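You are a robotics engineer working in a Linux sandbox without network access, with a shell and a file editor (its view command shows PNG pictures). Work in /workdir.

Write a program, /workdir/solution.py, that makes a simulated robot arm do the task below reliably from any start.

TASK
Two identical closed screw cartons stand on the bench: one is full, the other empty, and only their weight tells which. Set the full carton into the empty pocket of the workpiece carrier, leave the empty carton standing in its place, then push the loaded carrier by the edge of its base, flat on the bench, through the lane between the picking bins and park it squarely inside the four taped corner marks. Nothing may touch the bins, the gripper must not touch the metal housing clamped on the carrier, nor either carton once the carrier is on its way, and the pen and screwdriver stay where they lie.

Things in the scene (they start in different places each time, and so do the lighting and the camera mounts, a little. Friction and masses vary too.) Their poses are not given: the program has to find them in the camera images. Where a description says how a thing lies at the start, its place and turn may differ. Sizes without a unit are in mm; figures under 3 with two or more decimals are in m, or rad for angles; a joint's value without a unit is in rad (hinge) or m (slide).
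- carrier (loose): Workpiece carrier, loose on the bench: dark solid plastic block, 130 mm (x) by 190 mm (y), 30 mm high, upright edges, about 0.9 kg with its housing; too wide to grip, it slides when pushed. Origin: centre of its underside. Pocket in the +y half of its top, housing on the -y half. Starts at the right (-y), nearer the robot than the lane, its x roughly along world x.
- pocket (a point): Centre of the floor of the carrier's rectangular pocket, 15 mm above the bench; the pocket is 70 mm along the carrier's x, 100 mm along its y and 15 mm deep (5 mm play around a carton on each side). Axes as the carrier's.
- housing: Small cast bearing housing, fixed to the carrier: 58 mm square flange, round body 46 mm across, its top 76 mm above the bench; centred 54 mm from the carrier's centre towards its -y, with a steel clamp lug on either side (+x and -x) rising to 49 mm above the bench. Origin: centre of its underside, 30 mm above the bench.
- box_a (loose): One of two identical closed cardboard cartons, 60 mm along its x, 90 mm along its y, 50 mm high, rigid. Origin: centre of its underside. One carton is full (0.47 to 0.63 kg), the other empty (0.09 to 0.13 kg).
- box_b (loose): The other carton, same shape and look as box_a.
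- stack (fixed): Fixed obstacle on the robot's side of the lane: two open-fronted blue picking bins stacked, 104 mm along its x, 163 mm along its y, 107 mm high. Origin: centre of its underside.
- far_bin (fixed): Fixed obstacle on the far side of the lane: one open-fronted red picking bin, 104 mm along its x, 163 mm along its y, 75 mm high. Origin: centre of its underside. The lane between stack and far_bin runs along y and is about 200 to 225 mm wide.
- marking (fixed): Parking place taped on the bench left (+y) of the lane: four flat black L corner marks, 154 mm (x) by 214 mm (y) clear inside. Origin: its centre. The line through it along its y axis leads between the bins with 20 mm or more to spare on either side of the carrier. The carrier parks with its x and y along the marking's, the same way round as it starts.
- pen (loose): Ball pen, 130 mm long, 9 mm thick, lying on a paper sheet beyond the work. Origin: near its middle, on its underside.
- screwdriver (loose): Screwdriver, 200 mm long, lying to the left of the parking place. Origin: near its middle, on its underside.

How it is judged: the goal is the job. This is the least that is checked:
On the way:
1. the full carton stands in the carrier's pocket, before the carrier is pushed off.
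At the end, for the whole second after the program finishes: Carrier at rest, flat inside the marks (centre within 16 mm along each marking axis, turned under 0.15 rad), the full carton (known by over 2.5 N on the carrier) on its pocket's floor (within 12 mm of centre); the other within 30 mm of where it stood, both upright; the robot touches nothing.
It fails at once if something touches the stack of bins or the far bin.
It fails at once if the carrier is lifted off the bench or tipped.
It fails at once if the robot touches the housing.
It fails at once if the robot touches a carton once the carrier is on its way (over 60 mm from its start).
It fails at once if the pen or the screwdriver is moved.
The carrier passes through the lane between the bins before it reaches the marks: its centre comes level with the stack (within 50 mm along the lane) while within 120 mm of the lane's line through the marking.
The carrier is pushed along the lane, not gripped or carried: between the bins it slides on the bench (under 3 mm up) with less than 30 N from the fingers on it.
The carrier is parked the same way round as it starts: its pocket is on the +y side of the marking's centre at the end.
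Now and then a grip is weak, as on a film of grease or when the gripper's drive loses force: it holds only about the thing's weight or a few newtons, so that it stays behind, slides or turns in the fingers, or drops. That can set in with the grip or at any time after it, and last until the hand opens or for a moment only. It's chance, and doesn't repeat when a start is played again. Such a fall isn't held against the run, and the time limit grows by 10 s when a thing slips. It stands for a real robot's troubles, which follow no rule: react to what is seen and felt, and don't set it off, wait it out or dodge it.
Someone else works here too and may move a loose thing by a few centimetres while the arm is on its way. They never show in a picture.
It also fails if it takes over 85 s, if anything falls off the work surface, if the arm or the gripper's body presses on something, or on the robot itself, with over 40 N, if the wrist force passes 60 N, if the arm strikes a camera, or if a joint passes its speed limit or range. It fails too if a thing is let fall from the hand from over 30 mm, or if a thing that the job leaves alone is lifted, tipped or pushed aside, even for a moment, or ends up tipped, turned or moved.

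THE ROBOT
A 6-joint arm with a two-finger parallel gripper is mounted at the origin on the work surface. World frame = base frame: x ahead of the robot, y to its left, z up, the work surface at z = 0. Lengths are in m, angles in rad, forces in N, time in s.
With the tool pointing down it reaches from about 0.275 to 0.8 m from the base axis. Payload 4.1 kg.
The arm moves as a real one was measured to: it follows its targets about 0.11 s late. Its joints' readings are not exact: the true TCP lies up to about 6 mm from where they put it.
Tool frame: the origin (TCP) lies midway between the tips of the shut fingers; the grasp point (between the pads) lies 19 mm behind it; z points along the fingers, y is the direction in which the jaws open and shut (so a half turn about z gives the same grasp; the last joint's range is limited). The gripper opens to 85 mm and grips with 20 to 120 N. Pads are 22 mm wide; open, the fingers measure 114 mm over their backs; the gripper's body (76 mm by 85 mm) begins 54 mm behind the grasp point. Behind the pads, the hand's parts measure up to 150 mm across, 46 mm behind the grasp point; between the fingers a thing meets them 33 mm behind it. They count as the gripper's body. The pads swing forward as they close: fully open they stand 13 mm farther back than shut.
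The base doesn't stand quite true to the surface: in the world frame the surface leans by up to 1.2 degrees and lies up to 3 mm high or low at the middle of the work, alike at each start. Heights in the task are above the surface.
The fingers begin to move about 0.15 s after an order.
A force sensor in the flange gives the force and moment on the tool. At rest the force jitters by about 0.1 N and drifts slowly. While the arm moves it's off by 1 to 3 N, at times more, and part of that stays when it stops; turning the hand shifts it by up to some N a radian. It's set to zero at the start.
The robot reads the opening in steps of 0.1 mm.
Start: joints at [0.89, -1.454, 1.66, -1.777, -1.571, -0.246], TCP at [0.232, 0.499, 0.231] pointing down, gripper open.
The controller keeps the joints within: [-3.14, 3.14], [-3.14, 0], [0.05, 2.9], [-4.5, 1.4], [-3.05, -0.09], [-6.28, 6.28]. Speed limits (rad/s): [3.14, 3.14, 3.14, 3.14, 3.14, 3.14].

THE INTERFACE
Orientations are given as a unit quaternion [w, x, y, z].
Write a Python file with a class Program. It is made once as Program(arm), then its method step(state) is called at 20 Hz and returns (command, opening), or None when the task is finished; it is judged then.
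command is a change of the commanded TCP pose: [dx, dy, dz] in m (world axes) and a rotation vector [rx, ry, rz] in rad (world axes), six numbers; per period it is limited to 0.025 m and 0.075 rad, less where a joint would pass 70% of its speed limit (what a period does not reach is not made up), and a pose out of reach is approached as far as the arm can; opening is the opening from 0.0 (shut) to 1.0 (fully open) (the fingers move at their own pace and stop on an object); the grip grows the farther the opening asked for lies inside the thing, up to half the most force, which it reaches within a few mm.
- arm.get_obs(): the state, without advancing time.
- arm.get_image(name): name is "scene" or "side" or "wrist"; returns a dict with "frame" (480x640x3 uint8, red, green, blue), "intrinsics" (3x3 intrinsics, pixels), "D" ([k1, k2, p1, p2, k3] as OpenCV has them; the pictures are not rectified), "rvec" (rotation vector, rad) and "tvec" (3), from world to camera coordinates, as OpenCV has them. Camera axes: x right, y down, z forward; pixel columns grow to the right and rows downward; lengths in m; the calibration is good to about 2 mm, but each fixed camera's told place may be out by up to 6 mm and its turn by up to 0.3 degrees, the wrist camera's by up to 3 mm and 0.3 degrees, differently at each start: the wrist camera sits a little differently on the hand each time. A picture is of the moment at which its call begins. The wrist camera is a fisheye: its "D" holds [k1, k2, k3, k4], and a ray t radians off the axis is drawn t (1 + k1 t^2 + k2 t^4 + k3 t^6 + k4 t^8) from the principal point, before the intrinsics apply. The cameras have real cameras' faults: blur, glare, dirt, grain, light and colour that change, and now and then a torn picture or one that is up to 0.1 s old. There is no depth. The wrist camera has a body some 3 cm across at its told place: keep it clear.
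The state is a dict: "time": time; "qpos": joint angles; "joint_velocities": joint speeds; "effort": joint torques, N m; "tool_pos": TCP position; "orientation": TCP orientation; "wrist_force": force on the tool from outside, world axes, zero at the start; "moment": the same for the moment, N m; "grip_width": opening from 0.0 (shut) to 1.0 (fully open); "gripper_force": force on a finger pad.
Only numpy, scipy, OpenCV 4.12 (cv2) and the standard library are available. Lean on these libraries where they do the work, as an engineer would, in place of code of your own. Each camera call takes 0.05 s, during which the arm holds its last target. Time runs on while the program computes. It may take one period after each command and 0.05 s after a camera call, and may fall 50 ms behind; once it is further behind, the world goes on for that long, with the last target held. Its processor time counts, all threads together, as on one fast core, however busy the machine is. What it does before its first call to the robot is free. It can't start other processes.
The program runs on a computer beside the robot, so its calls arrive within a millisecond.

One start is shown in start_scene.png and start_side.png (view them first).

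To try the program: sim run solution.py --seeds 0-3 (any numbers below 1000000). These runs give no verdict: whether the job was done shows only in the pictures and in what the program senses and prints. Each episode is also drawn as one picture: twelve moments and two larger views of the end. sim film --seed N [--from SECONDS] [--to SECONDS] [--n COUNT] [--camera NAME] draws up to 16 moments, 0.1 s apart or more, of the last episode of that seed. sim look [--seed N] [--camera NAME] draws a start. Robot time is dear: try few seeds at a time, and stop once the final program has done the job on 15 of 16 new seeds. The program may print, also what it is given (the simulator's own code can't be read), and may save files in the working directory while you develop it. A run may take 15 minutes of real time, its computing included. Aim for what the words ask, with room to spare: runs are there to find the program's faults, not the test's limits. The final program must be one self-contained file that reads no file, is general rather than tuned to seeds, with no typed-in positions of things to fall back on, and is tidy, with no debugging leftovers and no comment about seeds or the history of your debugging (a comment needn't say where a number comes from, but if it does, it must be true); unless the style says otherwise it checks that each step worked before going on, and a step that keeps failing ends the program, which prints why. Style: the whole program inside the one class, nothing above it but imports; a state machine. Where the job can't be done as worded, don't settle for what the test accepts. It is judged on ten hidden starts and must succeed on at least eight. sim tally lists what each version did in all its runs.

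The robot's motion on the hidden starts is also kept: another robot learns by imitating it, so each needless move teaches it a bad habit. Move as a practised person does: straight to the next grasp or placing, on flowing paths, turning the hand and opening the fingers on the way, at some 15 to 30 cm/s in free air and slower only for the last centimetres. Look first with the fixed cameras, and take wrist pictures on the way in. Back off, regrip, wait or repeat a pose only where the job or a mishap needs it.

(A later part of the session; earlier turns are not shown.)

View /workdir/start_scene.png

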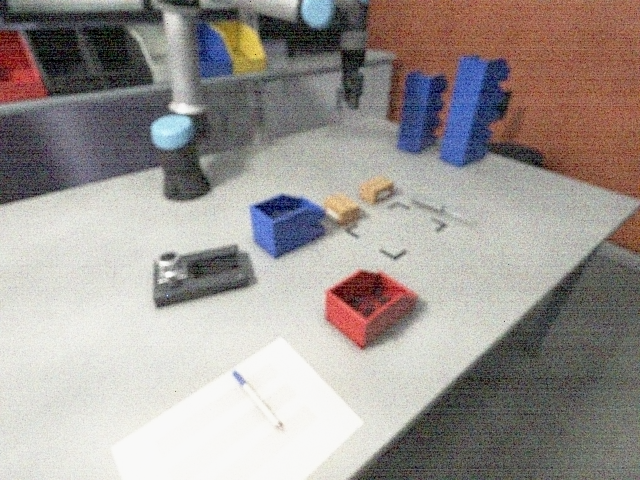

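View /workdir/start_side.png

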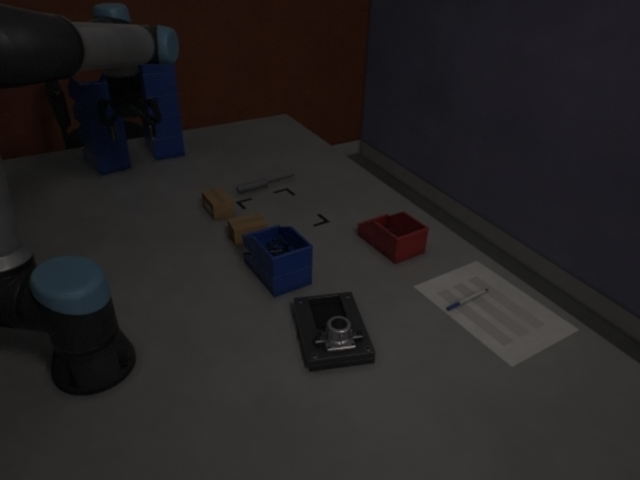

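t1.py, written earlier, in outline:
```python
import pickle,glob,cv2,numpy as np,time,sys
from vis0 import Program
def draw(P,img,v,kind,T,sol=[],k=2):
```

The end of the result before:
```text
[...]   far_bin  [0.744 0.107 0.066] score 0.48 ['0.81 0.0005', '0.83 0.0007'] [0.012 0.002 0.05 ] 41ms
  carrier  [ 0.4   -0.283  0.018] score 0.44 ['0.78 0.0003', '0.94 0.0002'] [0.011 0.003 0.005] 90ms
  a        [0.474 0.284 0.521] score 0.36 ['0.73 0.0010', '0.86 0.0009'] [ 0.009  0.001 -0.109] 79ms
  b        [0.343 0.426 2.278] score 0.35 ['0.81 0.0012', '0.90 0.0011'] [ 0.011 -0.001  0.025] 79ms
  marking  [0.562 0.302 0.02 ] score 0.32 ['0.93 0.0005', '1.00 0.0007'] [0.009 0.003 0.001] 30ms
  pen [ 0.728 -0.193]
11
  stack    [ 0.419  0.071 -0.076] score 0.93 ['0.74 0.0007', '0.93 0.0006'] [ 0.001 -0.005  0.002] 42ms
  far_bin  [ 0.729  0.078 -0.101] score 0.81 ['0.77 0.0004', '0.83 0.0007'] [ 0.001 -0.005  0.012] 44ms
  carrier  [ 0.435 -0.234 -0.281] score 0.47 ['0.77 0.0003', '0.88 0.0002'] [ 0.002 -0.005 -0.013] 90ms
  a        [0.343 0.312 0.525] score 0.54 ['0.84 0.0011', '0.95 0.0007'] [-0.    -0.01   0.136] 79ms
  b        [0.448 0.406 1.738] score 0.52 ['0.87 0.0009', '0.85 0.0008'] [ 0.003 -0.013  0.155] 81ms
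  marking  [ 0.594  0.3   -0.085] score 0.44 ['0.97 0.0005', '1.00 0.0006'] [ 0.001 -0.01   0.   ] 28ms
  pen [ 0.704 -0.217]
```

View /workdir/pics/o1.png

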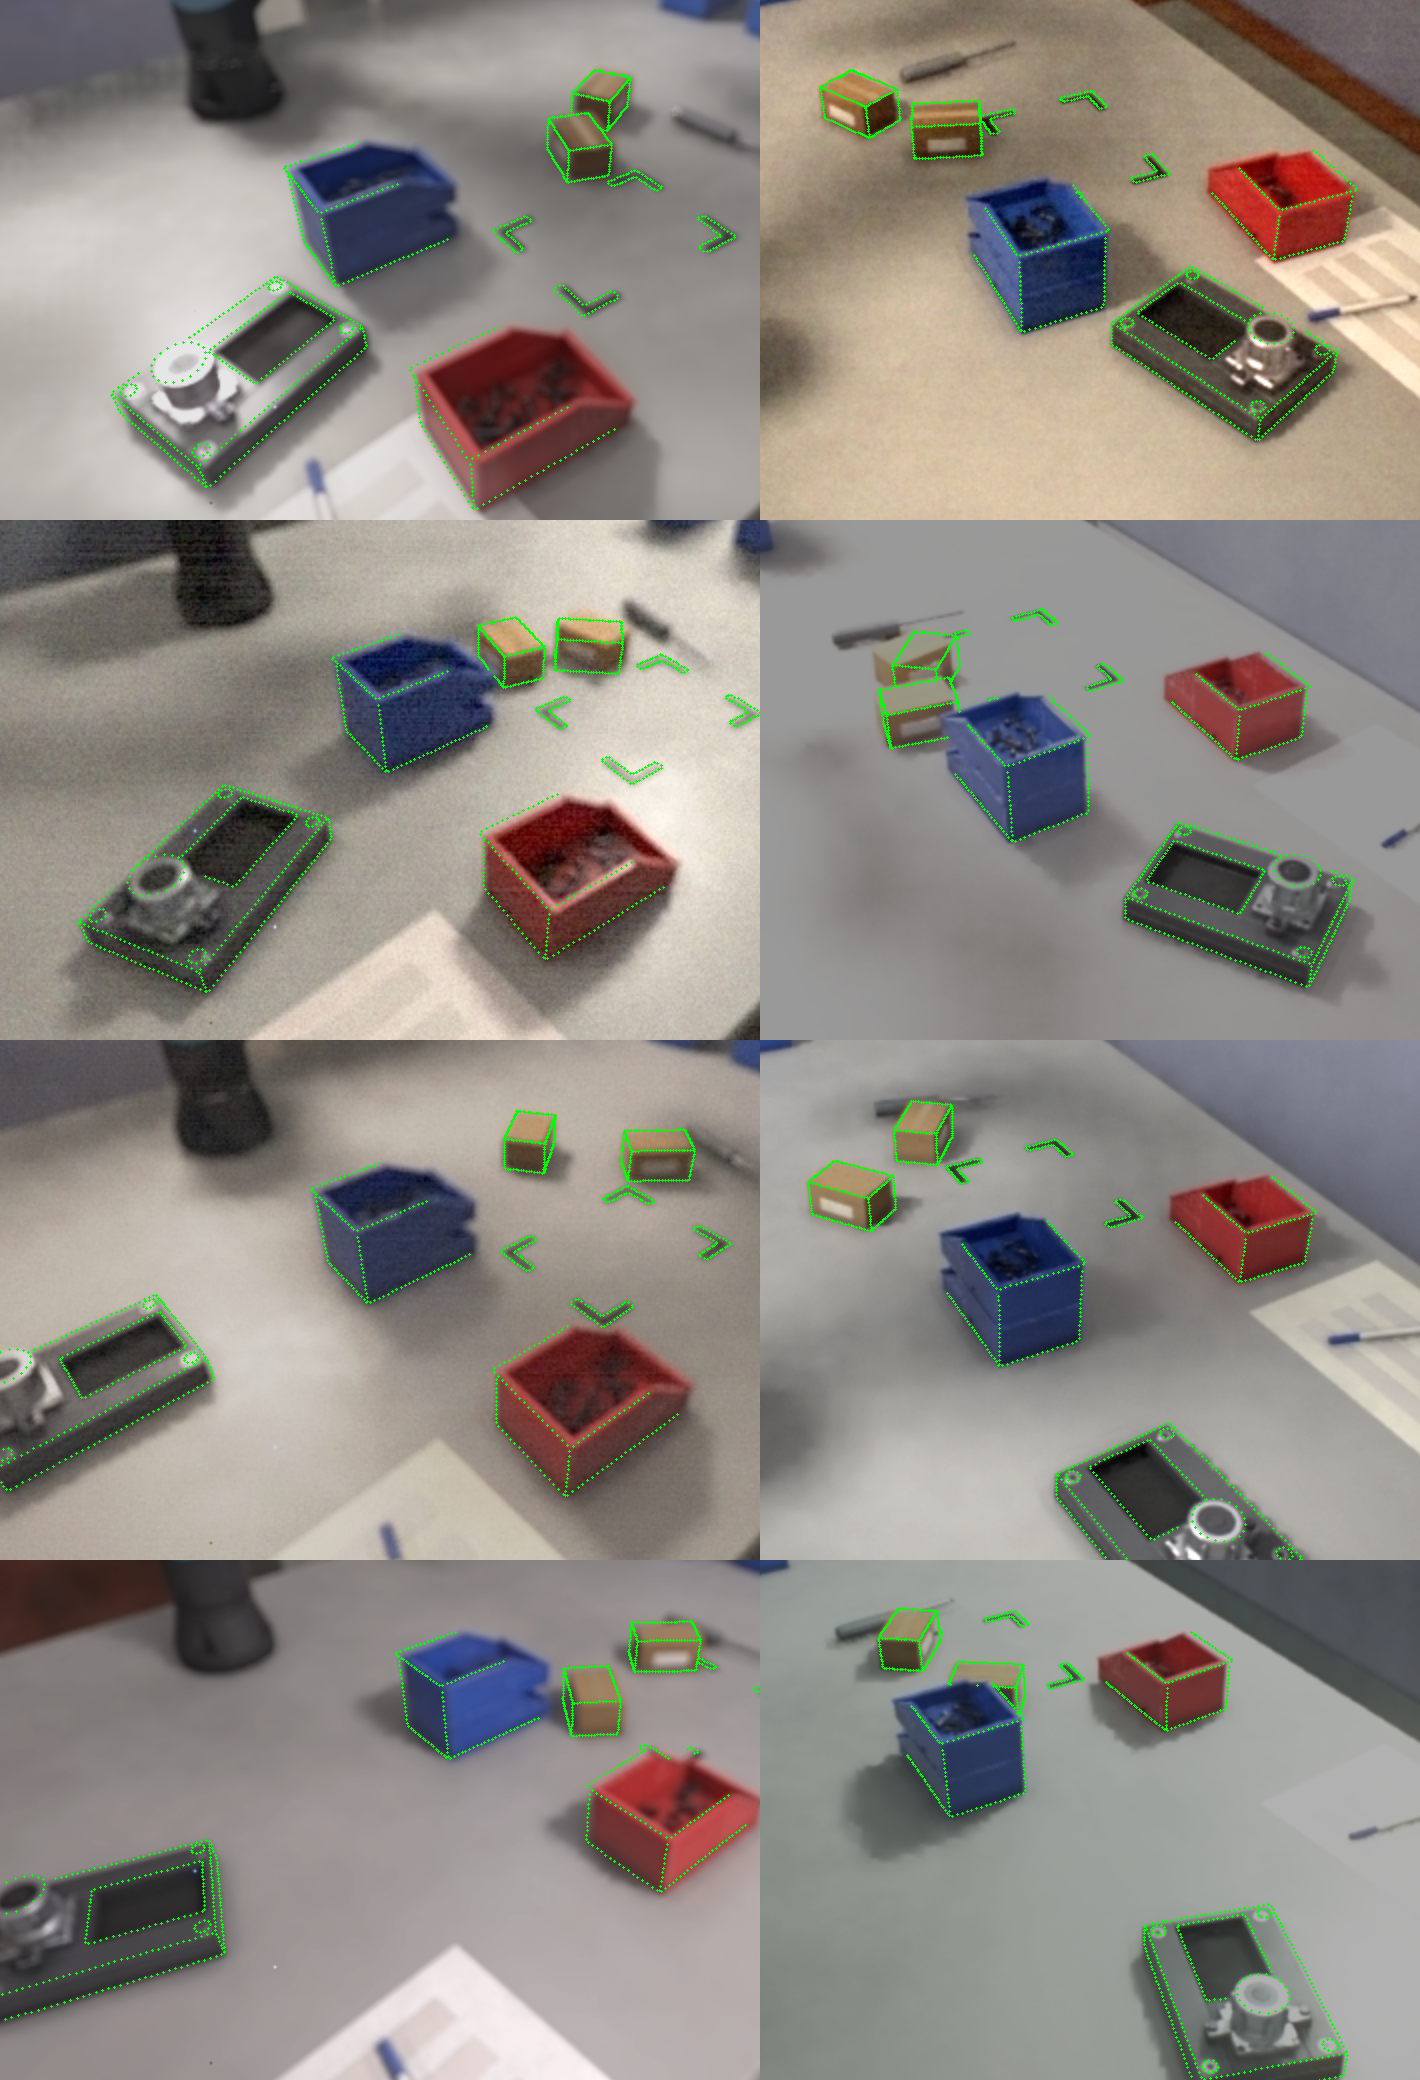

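```bash
cd /workdir; cat > t2.py <<'E'
from t1 import *
from scipy.spatial.transform import Rotation
D=[pickle.load(open(f,'rb')) for f in sorted(glob.glob('d/g*.pkl'))]
PD=[pickle.load(open(f,'rb')) for f in sorted(glob.glob('d/p*.pkl'))]
res={}
for d in D+[p['fixed'] for p in PD]:
    V=[P.make_view(n,d[n]) for n in('scene','side')]
    out,sol=scan(P,V,False)
    for k in('carrier','marking','stack','far_bin'):
        q=out[k];r=[]
        for z in (0,-.005):
            f=[P.unframe(P.fit(k,v,P.frame(*q,z=z),sol if k=='marking' else []).T) for v in V]; r.append((f[0]-f[1])[:2])
        g=(r[1]-r[0])/-.005; res.setdefault(k,[]).append([*q[:2],-(g@r[0])/(g@g),*r[0]])
for k,v in res.items(): print(k,1e3*np.median(v,0),1e3*np.std(v,0))
def hand(P,o):
    T=np.eye(4);T[:3,:3]=Rotation.from_quat(o['orientation'],scalar_first=True).as_matrix()@np.diag([1,-1,-1]);T[:3,3]=o['tool_pos'];return np.linalg.inv(P.bench)@T
ims=[]
for d in PD:
    V=[P.make_view(n,d['fixed'][n]) for n in('scene','side')]
    out,sol=scan(P,V,False);print()
    for j,(o,im) in enumerate(d['im']):
        t=time.process_time();v=P.make_view('wrist',im);v.solids=P.hand_solids(hand(P,o),o['grip_width']);t0=time.process_time()-t
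        img=cv2.resize(np.uint8(255*(im['frame'][:,:,::-1]/255.)**.6),None,fx=1,fy=1)
        for k in ('a','b','carrier','marking','stack','far_bin'):
            kind='carton' if k in 'ab' else k;q=out[k];t=time.process_time();s=0
            so=sum([P.solids('carton' if n in 'ab' else n,P.frame(*out[n])) for n in ('a','b','stack','far_bin') if n!=k],[])
            if kind in('carton','carrier'): s,q=P.search(kind,[v],q[:2]-.05,q[:2]+.05,q[2]+np.arange(-.4,.41,.1),so)
            t1=time.process_time()
            f=P.fit(kind,v,P.frame(*q),so)
            if f.share>.3 and f.slack<.001:
                t2=time.process_time()
                f2=P.fit(kind,v,f.T,so,free=(0,1,2,5))
                e=P.unframe(f.T)[:3]-out[k];e[2]=P.wrap(e[2],np.pi);e2=P.unframe(f2.T)[:2]-out[k][:2]
                print(j,f'{k:8s} s %.2f share %.2f slack %.5f'%(s,f.share,f.slack),e,'| z %.4f %.2f'%(f2.T[2,3],f2.share),e2,'ms %.0f %.0f %.0f'%(t0*1e3,(t1-t)*1e3,(t2-t1)*1e3))
                draw(P,img,v,kind,f.T,so,1)
        ims.append(img)
cv2.imwrite('pics/w.png',np.vstack([np.hstack([ims[i*6+j] for i in range(3)]) for j in (0,1,2,5)]))
E
OMP_NUM_THREADS=1 python3 t2.py
```

View /workdir/pics/w.png

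```text
carrier [ 434.604 -265.769   -5.42     6.812    3.081] [68.19  49.987  2.014  4.85   3.871]
marking [594.355 277.879  -5.514   6.958   4.274] [16.657 54.107  3.899  5.818  7.112]
stack [437.467  37.439  -5.385   7.25    4.843] [11.394 53.67   4.904  4.364  5.275]
far_bin [754.81   36.381  -7.491  10.438   2.26 ] [13.559 64.934  4.391  5.143  4.756]

0 b        s 0.48 share 0.69 slack 0.00026 [ 0.003  0.011 -0.035] | z 0.0069 0.75 [0.004 0.01 ] ms 3 17 2
0 marking  s 0.00 share 1.00 slack 0.00031 [ 0.001  0.007 -0.008] | z 0.0004 1.00 [0.001 0.007] ms 3 0 2
1 a        s 0.29 share 0.95 slack 0.00040 [0.001 0.011 0.05 ] | z -0.0036 0.98 [-0.001  0.009] ms 2 16 2
1 b        s 0.24 share 0.37 slack 0.00080 [0.02  0.001 0.15 ] | z 0.0006 0.40 [0.02  0.001] ms 2 16 2
1 marking  s 0.00 share 0.60 slack 0.00038 [0.009 0.002 0.073] | z 0.0014 0.55 [0.009 0.002] ms 2 0 2
2 a        s 1.06 share 0.75 slack 0.00018 [0.    0.009 0.049] | z -0.0031 0.72 [-0.    0.01] ms 4 17 3
2 marking  s 0.00 share 0.89 slack 0.00032 [-0.001  0.004  0.027] | z 0.0002 1.00 [0.003 0.007] ms 4 0 2
3 a        s 1.11 share 0.95 slack 0.00026 [0.    0.01  0.048] | z 0.0050 0.99 [-0.    0.01] ms 6 16 2
3 marking  s 0.00 share 1.00 slack 0.00015 [ 0.002  0.006 -0.007] | z 0.0002 1.00 [0.002 0.006] ms 6 0 3
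4 carrier  s 0.55 share 0.98 slack 0.00010 [-0.025  0.017 -0.013] | z -0.0000 0.98 [-0.025  0.017] ms 3 27 4
4 stack    s 0.00 share 0.74 slack 0.00028 [ 0.001  0.003 -0.011] | z -0.0030 0.73 [0.001 0.003] ms 3 0 2
4 far_bin  s 0.00 share 1.00 slack 0.00049 [ 0.001 -0.001  0.008] | z -0.0000 1.00 [ 0.001 -0.001] ms 3 0 2
5 carrier  s 0.56 share 0.96 slack 0.00009 [-0.024  0.018 -0.017] | z -0.0003 0.96 [-0.024  0.018] ms 4 27 3
5 stack    s 0.00 share 1.00 slack 0.00055 [ 0.001  0.003 -0.009] | z 0.0037 1.00 [0.001 0.002] ms 4 0 2

0 a        s 0.72 share 1.00 slack 0.00022 [0.008 0.008 0.035] | z 0.0008 0.99 [0.008 0.008] ms 2 16 2
0 b        s 0.34 share 0.49 slack 0.00041 [0.016 0.027 0.062] | z -0.0089 0.53 [0.019 0.024] ms 2 16 2
0 marking  s 0.00 share 1.00 slack 0.00031 [ 0.011  0.004 -0.006] | z 0.0032 1.00 [0.01  0.004] ms 2 0 2
1 a        s 0.44 share 0.88 slack 0.00036 [0.009 0.009 0.036] | z -0.0100 0.93 [0.003 0.011] ms 3 17 2
1 b        s 0.80 share 0.76 slack 0.00017 [0.018 0.012 0.03 ] | z 0.0013 0.79 [0.018 0.012] ms 3 16 3
1 marking  s 0.00 share 0.52 slack 0.00023 [-0.001  0.006 -0.008] | z 0.0028 0.56 [-0.001  0.006] ms 3 0 2
2 b        s 0.12 share 0.51 slack 0.00077 [ 0.03  -0.001  0.034] | z -0.0059 0.51 [0.029 0.001] ms 2 16 2
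2 marking  s 0.00 share 0.69 slack 0.00044 [ 0.001  0.006 -0.006] | z -0.0216 0.72 [0.009 0.01 ] ms 2 0 2
2 stack    s 0.00 share 0.63 slack 0.00021 [0.001 0.006 0.002] | z -0.0208 0.88 [-0.005 -0.004] ms 2 0 2
2 far_bin  s 0.00 share 0.91 slack 0.00026 [ 0.009 -0.003 -0.025] | z 0.0010 0.90 [ 0.009 -0.002] ms 2 0 2
3 b        s 0.62 share 0.81 slack 0.00028 [0.02  0.011 0.027] | z -0.0054 0.85 [0.021 0.011] ms 3 15 2
3 marking  s 0.00 share 1.00 slack 0.00041 [ 0.014  0.003 -0.007] | z 0.0018 1.00 [0.012 0.003] ms 3 0 2
3 far_bin  s 0.00 share 0.98 slack 0.00047 [ 0.009 -0.004 -0.045] | z -0.0132 1.00 [ 0.02 -0.01] ms 3 0 2
4 carrier  s 0.54 share 0.93 slack 0.00009 [ 0.038  0.018 -0.018] | z 0.0004 0.93 [0.038 0.018] ms 3 26 3
5 carrier  s 0.49 share 0.93 slack 0.00009 [ 0.037  0.018 -0.016] | z 0.0002 0.93 [0.037 0.018] ms 3 27 3

0 a        s 0.89 share 0.46 slack 0.00030 [0.005 0.022 0.057] | z -0.0066 0.48 [0.01  0.017] ms 2 16 3
0 b        s 1.12 share 0.90 slack 0.00022 [0.009 0.008 0.013] | z -0.0034 0.87 [0.01  0.008] ms 2 16 2
0 marking  s 0.00 share 0.59 slack 0.00032 [ 0.011 -0.005 -0.009] | z -0.0009 0.59 [ 0.011 -0.005] ms 2 0 2
1 a        s 1.07 share 0.87 slack 0.00017 [ 0.011  0.013 -0.048] | z 0.0023 0.89 [0.011 0.013] ms 2 16 3
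1 b        s 0.70 share 0.69 slack 0.00033 [0.011 0.003 0.012] | z 0.0002 0.91 [0.009 0.008] ms 2 16 2
1 marking  s 0.00 share 0.55 slack 0.00036 [0.    0.007 0.009] | z 0.0013 0.54 [-0.001  0.008] ms 2 0 2
2 a        s 0.08 share 0.61 slack 0.00077 [-0.053 -0.026 -0.507] | z 0.0027 0.68 [-0.058 -0.026] ms 3 16 2
2 stack    s 0.00 share 0.42 slack 0.00029 [0.001 0.01  0.006] | z -0.0259 0.82 [-0.009  0.001] ms 3 0 2
2 far_bin  s 0.00 share 0.91 slack 0.00021 [ 0.01   0.008 -0.002] | z -0.0001 0.91 [0.01  0.008] ms 3 0 2
3 a        s 0.43 share 0.95 slack 0.00035 [ 0.012  0.011 -0.036] | z -0.0082 0.94 [0.015 0.012] ms 2 17 2
3 marking  s 0.00 share 1.00 slack 0.00056 [ 0.013  0.006 -0.01 ] | z 0.0046 1.00 [0.01  0.006] ms 2 0 2
3 stack    s 0.00 share 1.00 slack 0.00030 [ 0.008  0.009 -0.007] | z -0.0031 1.00 [0.008 0.007] ms 2 0 2
3 far_bin  s 0.00 share 0.84 slack 0.00047 [ 0.01   0.005 -0.007] | z -0.0179 1.00 [ 0.022 -0.   ] ms 2 0 2
4 carrier  s 0.20 share 0.90 slack 0.00029 [ 0.004  0.001 -0.007] | z -0.0055 0.97 [ 0.004 -0.001] ms 3 27 3
5 carrier  s 0.19 share 0.93 slack 0.00021 [ 0.003  0.001 -0.009] | z -0.0024 0.95 [0.003 0.001] ms 3 27 3

0 a        s 0.57 share 0.39 slack 0.00043 [-0.015  0.018  0.035] | z -0.0068 0.57 [-0.01   0.013] ms 2 16 2
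0 b        s 1.04 share 0.80 slack 0.00019 [0.004 0.003 0.044] | z -0.0021 0.82 [0.003 0.002] ms 2 16 2
0 marking  s 0.00 share 1.00 slack 0.00030 [ 0.004  0.001 -0.004] | z -0.0010 1.00 [0.005 0.001] ms 2 0 2
1 a        s 1.05 share 0.96 slack 0.00016 [0.003 0.003 0.016] | z -0.0004 0.97 [0.003 0.003] ms 2 16 3
1 b        s 0.88 share 0.45 slack 0.00032 [0.037 0.007 0.026] | z -0.0054 0.47 [0.034 0.006] ms 2 15 2
1 marking  s 0.00 share 1.00 slack 0.00026 [ 0.005  0.001 -0.004] | z -0.0010 1.00 [0.005 0.001] ms 2 0 2
2 marking  s 0.00 share 1.00 slack 0.00027 [ 0.006  0.    -0.003] | z -0.0014 1.00 [0.006 0.   ] ms 2 0 2
3 a        s 0.77 share 0.94 slack 0.00027 [0.004 0.001 0.019] | z -0.0073 0.96 [0.005 0.002] ms 3 16 2
3 b        s 0.24 share 0.63 slack 0.00043 [ 0.008 -0.003 -0.093] | z -0.0143 0.77 [0.002 0.001] ms 3 15 2
3 marking  s 0.00 share 1.00 slack 0.00026 [ 0.006  0.    -0.005] | z -0.0012 1.00 [ 0.006 -0.   ] ms 3 0 2
4 carrier  s 0.54 share 0.91 slack 0.00012 [ 0.001 -0.003 -0.003] | z -0.0023 0.93 [ 0.001 -0.004] ms 2 26 3
4 stack    s 0.00 share 0.67 slack 0.00039 [ 0.003 -0.002 -0.006] | z 0.0071 0.65 [ 0.003 -0.003] ms 2 0 2
5 carrier  s 0.55 share 0.94 slack 0.00009 [ 0.002 -0.004 -0.001] | z -0.0020 0.96 [ 0.001 -0.004] ms 3 26 3
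```

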